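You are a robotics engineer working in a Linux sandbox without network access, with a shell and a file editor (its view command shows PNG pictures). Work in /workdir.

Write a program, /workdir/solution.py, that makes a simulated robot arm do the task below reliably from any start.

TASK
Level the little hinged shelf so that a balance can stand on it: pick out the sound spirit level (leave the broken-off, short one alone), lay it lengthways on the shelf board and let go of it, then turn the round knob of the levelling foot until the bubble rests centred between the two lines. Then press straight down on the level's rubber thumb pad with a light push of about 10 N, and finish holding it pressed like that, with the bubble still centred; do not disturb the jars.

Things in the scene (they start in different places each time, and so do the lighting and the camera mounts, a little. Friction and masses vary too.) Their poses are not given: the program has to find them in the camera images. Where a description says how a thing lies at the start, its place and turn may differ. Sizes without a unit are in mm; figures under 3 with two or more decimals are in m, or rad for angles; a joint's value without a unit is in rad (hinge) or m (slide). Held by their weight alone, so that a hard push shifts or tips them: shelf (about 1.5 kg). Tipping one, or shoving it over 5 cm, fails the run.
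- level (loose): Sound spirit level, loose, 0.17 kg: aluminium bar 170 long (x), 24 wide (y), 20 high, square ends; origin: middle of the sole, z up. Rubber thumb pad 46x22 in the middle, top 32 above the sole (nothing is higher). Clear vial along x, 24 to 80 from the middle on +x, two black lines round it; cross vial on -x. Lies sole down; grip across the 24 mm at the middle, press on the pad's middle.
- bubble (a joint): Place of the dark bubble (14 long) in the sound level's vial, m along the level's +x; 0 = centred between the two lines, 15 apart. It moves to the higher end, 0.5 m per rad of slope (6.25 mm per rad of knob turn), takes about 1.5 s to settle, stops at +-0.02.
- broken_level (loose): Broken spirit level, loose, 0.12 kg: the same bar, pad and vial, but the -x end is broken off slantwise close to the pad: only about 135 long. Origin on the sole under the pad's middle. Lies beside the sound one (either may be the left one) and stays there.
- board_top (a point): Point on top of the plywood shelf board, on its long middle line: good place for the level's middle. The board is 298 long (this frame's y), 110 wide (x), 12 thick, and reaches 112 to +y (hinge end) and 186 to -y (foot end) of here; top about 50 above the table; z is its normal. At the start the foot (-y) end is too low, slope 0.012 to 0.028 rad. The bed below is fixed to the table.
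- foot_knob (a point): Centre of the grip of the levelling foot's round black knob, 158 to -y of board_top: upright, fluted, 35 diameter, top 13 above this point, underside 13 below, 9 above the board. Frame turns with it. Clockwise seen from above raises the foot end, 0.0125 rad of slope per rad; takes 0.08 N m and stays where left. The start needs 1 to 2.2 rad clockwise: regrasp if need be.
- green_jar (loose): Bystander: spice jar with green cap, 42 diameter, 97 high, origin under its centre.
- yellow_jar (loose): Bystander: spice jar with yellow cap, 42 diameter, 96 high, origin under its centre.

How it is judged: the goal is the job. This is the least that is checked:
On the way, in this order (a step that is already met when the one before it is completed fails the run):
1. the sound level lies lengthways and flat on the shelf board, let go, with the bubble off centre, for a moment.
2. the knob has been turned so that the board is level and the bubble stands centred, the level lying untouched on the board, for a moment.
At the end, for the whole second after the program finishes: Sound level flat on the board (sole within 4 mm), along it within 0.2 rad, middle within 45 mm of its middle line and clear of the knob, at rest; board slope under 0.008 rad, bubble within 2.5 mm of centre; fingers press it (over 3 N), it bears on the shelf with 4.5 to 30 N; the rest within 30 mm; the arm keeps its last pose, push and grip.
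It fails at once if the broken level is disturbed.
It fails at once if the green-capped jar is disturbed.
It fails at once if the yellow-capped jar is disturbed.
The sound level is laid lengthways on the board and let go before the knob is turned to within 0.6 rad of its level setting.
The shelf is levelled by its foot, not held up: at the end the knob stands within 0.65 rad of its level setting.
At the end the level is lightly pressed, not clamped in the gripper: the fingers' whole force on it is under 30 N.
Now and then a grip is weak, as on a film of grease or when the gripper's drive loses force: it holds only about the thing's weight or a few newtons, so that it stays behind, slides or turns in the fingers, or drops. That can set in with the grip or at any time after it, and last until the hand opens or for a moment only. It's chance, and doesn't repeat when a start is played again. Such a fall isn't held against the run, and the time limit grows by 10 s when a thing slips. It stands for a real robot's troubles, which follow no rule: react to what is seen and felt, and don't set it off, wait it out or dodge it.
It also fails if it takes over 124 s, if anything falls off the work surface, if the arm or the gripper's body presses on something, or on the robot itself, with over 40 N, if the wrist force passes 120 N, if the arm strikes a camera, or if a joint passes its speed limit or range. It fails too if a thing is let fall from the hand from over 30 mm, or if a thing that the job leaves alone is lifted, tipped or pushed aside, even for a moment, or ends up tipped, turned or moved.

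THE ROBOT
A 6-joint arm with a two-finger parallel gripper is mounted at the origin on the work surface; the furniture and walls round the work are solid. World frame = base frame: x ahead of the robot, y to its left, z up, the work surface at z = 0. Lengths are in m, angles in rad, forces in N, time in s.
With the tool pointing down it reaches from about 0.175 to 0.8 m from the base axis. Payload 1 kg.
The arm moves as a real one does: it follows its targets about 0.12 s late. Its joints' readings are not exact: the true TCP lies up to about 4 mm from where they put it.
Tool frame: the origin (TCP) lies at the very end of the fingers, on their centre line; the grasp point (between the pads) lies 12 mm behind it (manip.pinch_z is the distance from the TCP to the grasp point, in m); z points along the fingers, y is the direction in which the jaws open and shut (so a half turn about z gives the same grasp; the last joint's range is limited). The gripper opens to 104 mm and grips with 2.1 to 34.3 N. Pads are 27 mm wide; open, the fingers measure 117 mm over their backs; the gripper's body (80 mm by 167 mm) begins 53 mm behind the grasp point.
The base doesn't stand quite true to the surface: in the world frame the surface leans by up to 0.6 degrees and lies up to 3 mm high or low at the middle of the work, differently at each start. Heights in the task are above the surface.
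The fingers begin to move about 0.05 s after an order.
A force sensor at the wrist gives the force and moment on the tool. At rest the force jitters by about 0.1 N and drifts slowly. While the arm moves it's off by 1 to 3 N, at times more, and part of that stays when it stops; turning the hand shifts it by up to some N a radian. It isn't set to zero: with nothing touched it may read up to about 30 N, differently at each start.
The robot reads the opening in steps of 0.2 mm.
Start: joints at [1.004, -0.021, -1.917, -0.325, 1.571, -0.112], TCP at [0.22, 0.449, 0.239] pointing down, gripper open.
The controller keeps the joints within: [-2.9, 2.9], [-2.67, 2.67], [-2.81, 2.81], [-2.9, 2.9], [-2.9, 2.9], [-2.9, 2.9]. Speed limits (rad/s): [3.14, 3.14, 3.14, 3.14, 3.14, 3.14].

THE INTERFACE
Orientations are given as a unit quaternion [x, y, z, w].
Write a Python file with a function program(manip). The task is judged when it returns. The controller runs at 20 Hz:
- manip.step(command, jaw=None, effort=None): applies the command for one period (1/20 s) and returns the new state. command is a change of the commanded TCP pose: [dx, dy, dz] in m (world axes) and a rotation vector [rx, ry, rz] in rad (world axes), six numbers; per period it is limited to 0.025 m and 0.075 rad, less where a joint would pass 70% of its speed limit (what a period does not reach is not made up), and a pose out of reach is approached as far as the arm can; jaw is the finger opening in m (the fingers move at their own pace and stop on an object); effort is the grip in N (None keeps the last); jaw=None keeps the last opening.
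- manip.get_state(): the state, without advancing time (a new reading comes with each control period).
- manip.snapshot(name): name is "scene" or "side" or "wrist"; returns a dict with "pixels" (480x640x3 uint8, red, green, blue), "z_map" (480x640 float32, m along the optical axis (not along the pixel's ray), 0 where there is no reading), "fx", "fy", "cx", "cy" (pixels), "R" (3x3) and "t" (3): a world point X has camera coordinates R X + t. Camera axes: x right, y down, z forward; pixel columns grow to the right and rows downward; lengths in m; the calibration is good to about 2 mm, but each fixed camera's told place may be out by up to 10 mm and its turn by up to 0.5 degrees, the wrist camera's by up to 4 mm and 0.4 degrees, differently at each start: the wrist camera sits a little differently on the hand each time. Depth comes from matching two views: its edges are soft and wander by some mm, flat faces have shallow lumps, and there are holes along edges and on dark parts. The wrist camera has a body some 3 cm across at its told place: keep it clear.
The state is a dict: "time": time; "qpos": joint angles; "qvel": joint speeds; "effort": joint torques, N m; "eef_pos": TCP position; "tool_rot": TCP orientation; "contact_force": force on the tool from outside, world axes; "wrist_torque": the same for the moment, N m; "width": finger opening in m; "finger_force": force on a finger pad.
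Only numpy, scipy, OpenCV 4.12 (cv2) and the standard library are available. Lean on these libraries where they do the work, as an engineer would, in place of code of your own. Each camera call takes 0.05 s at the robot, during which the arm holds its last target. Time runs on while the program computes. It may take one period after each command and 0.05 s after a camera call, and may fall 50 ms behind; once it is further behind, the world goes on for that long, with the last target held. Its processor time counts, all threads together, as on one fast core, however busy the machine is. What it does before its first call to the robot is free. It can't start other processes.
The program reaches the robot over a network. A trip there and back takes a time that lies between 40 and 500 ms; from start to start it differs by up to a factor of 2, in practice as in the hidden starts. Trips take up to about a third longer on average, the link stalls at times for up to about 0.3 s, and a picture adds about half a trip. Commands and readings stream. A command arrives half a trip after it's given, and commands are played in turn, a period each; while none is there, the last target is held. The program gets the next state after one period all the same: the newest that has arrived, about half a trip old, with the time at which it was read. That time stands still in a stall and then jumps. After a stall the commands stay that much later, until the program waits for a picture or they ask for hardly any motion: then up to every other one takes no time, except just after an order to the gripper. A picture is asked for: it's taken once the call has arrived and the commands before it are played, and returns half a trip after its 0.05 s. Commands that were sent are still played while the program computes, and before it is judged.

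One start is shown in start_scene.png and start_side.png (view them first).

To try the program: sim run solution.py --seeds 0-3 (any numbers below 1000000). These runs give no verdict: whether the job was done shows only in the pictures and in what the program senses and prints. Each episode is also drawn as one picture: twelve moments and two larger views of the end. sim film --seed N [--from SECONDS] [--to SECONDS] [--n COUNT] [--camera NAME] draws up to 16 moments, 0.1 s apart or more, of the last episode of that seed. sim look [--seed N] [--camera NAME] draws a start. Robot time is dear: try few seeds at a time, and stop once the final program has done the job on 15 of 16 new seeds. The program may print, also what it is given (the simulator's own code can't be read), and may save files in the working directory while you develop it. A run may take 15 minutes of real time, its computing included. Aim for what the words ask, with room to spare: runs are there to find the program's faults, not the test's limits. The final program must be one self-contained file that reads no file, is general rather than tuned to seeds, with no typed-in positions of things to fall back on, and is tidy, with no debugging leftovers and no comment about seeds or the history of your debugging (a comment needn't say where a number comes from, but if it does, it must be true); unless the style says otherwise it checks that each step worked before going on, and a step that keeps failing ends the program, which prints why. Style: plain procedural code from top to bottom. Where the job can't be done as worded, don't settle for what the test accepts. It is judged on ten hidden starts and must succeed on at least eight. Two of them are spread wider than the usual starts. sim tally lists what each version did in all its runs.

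View /workdir/start_scene.png

View /workdir/start_side.png

```bash
cd /workdir; ls -la; sim --help; sim run --help; sim look --help; sim film --help; nproc; python3 -V; python3 -c "import matplotlib; print(matplotlib.__version__)"
```

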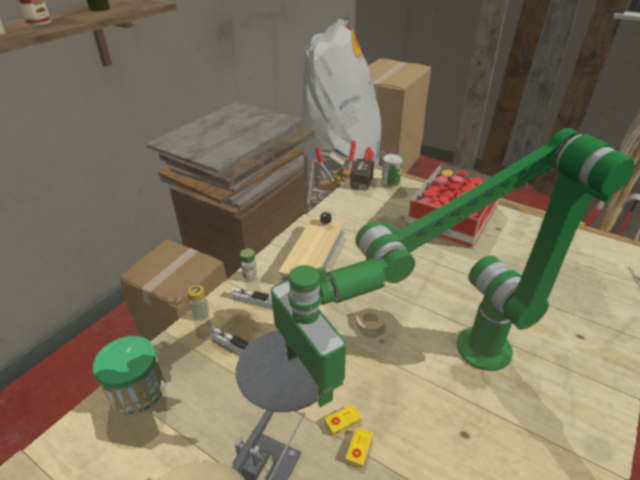

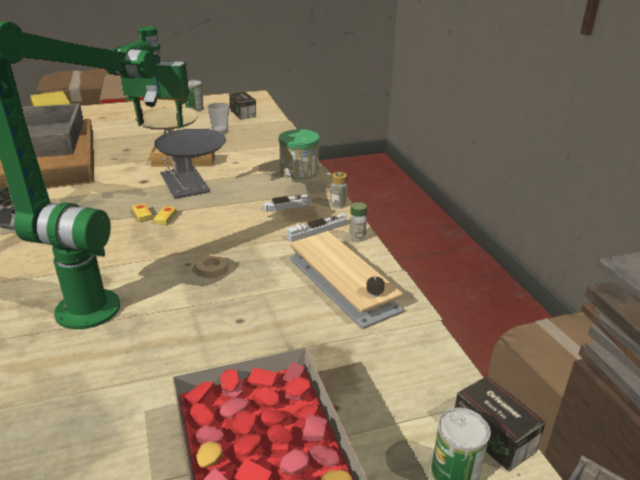

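```text
total 756
drwxr-xr-x  3 agent agent   4096 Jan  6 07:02 .
drwxr-xr-x 23 root  root    4096 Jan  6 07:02 ..
drwxr-xr-x  2 agent agent   4096 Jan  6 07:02 pics
-rw-r--r--  1 agent agent 384477 Jan  1  1970 start_scene.png
-rw-r--r--  1 agent agent 374888 Jan  1  1970 start_side.png
usage: sim [-h] {run,look,film,tally} ...

positional arguments:
  {run,look,film,tally}

options:
  -h, --help            show this help message and exit
usage: sim run [-h] [--seeds SEEDS] [--film] program

positional arguments:
  program

options:
  -h, --help     show this help message and exit
  --seeds SEEDS
  --film
usage: sim look [-h] [--seed SEED] [--camera CAMERA]

options:
  -h, --help       show this help message and exit
  --seed SEED
  --camera CAMERA
usage: sim film [-h] [--seed SEED] [--from START] [--to STOP] [--n N]
                [--camera CAMERA]

options:
  -h, --help       show this help message and exit
  --seed SEED
  --from START
  --to STOP
  --n N
  --camera CAMERA
4
Python 3.13.15
Traceback (most recent call last):
  File "<string>", line 1, in <module>
    import matplotlib; print(matplotlib.__version__)
    ^^^^^^^^^^^^^^^^^
ModuleNotFoundError: No module named 'matplotlib'
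```

```bash
cd /workdir; for s in 0 1 2 3 4 5; do for c in scene side wrist; do sim look --seed $s --camera $c; done; done; ls pics; sim tally
```

```text
picture: /workdir/pics/look_1.png
picture: /workdir/pics/look_2.png
picture: /workdir/pics/look_3.png
picture: /workdir/pics/look_4.png
picture: /workdir/pics/look_5.png
picture: /workdir/pics/look_6.png
picture: /workdir/pics/look_7.png
picture: /workdir/pics/look_8.png
picture: /workdir/pics/look_9.png
picture: /workdir/pics/look_10.png
picture: /workdir/pics/look_11.png
picture: /workdir/pics/look_12.png
picture: /workdir/pics/look_13.png
picture: /workdir/pics/look_14.png
picture: /workdir/pics/look_15.png
picture: /workdir/pics/look_16.png
picture: /workdir/pics/look_17.png
picture: /workdir/pics/look_18.png
look_1.png
look_10.png
look_11.png
look_12.png
look_13.png
look_14.png
look_15.png
look_16.png
look_17.png
look_18.png
look_2.png
look_3.png
look_4.png
look_5.png
look_6.png
look_7.png
look_8.png
look_9.png
no runs yet
```

```bash
cd /workdir; cat > mont.py <<E
import sys,cv2,numpy as np
out,nc=sys.argv[1],int(sys.argv[2]); ims=[cv2.imread(f) for f in sys.argv[3:]]
h=max(i.shape[0] for i in ims);w=max(i.shape[1] for i in ims)
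ims=[cv2.copyMakeBorder(i,0,h-i.shape[0],0,w-i.shape[1],0) for i in ims]
while len(ims)%nc: ims.append(ims[0]*0)
cv2.imwrite(out,np.vstack([np.hstack(ims[i:i+nc]) for i in range(0,len(ims),nc)]))
E
python3 mont.py m1.png 3 pics/look_{1..9}.png; python3 mont.py m2.png 3 pics/look_{10..18}.png
```

View /workdir/m1.png

View /workdir/m2.png

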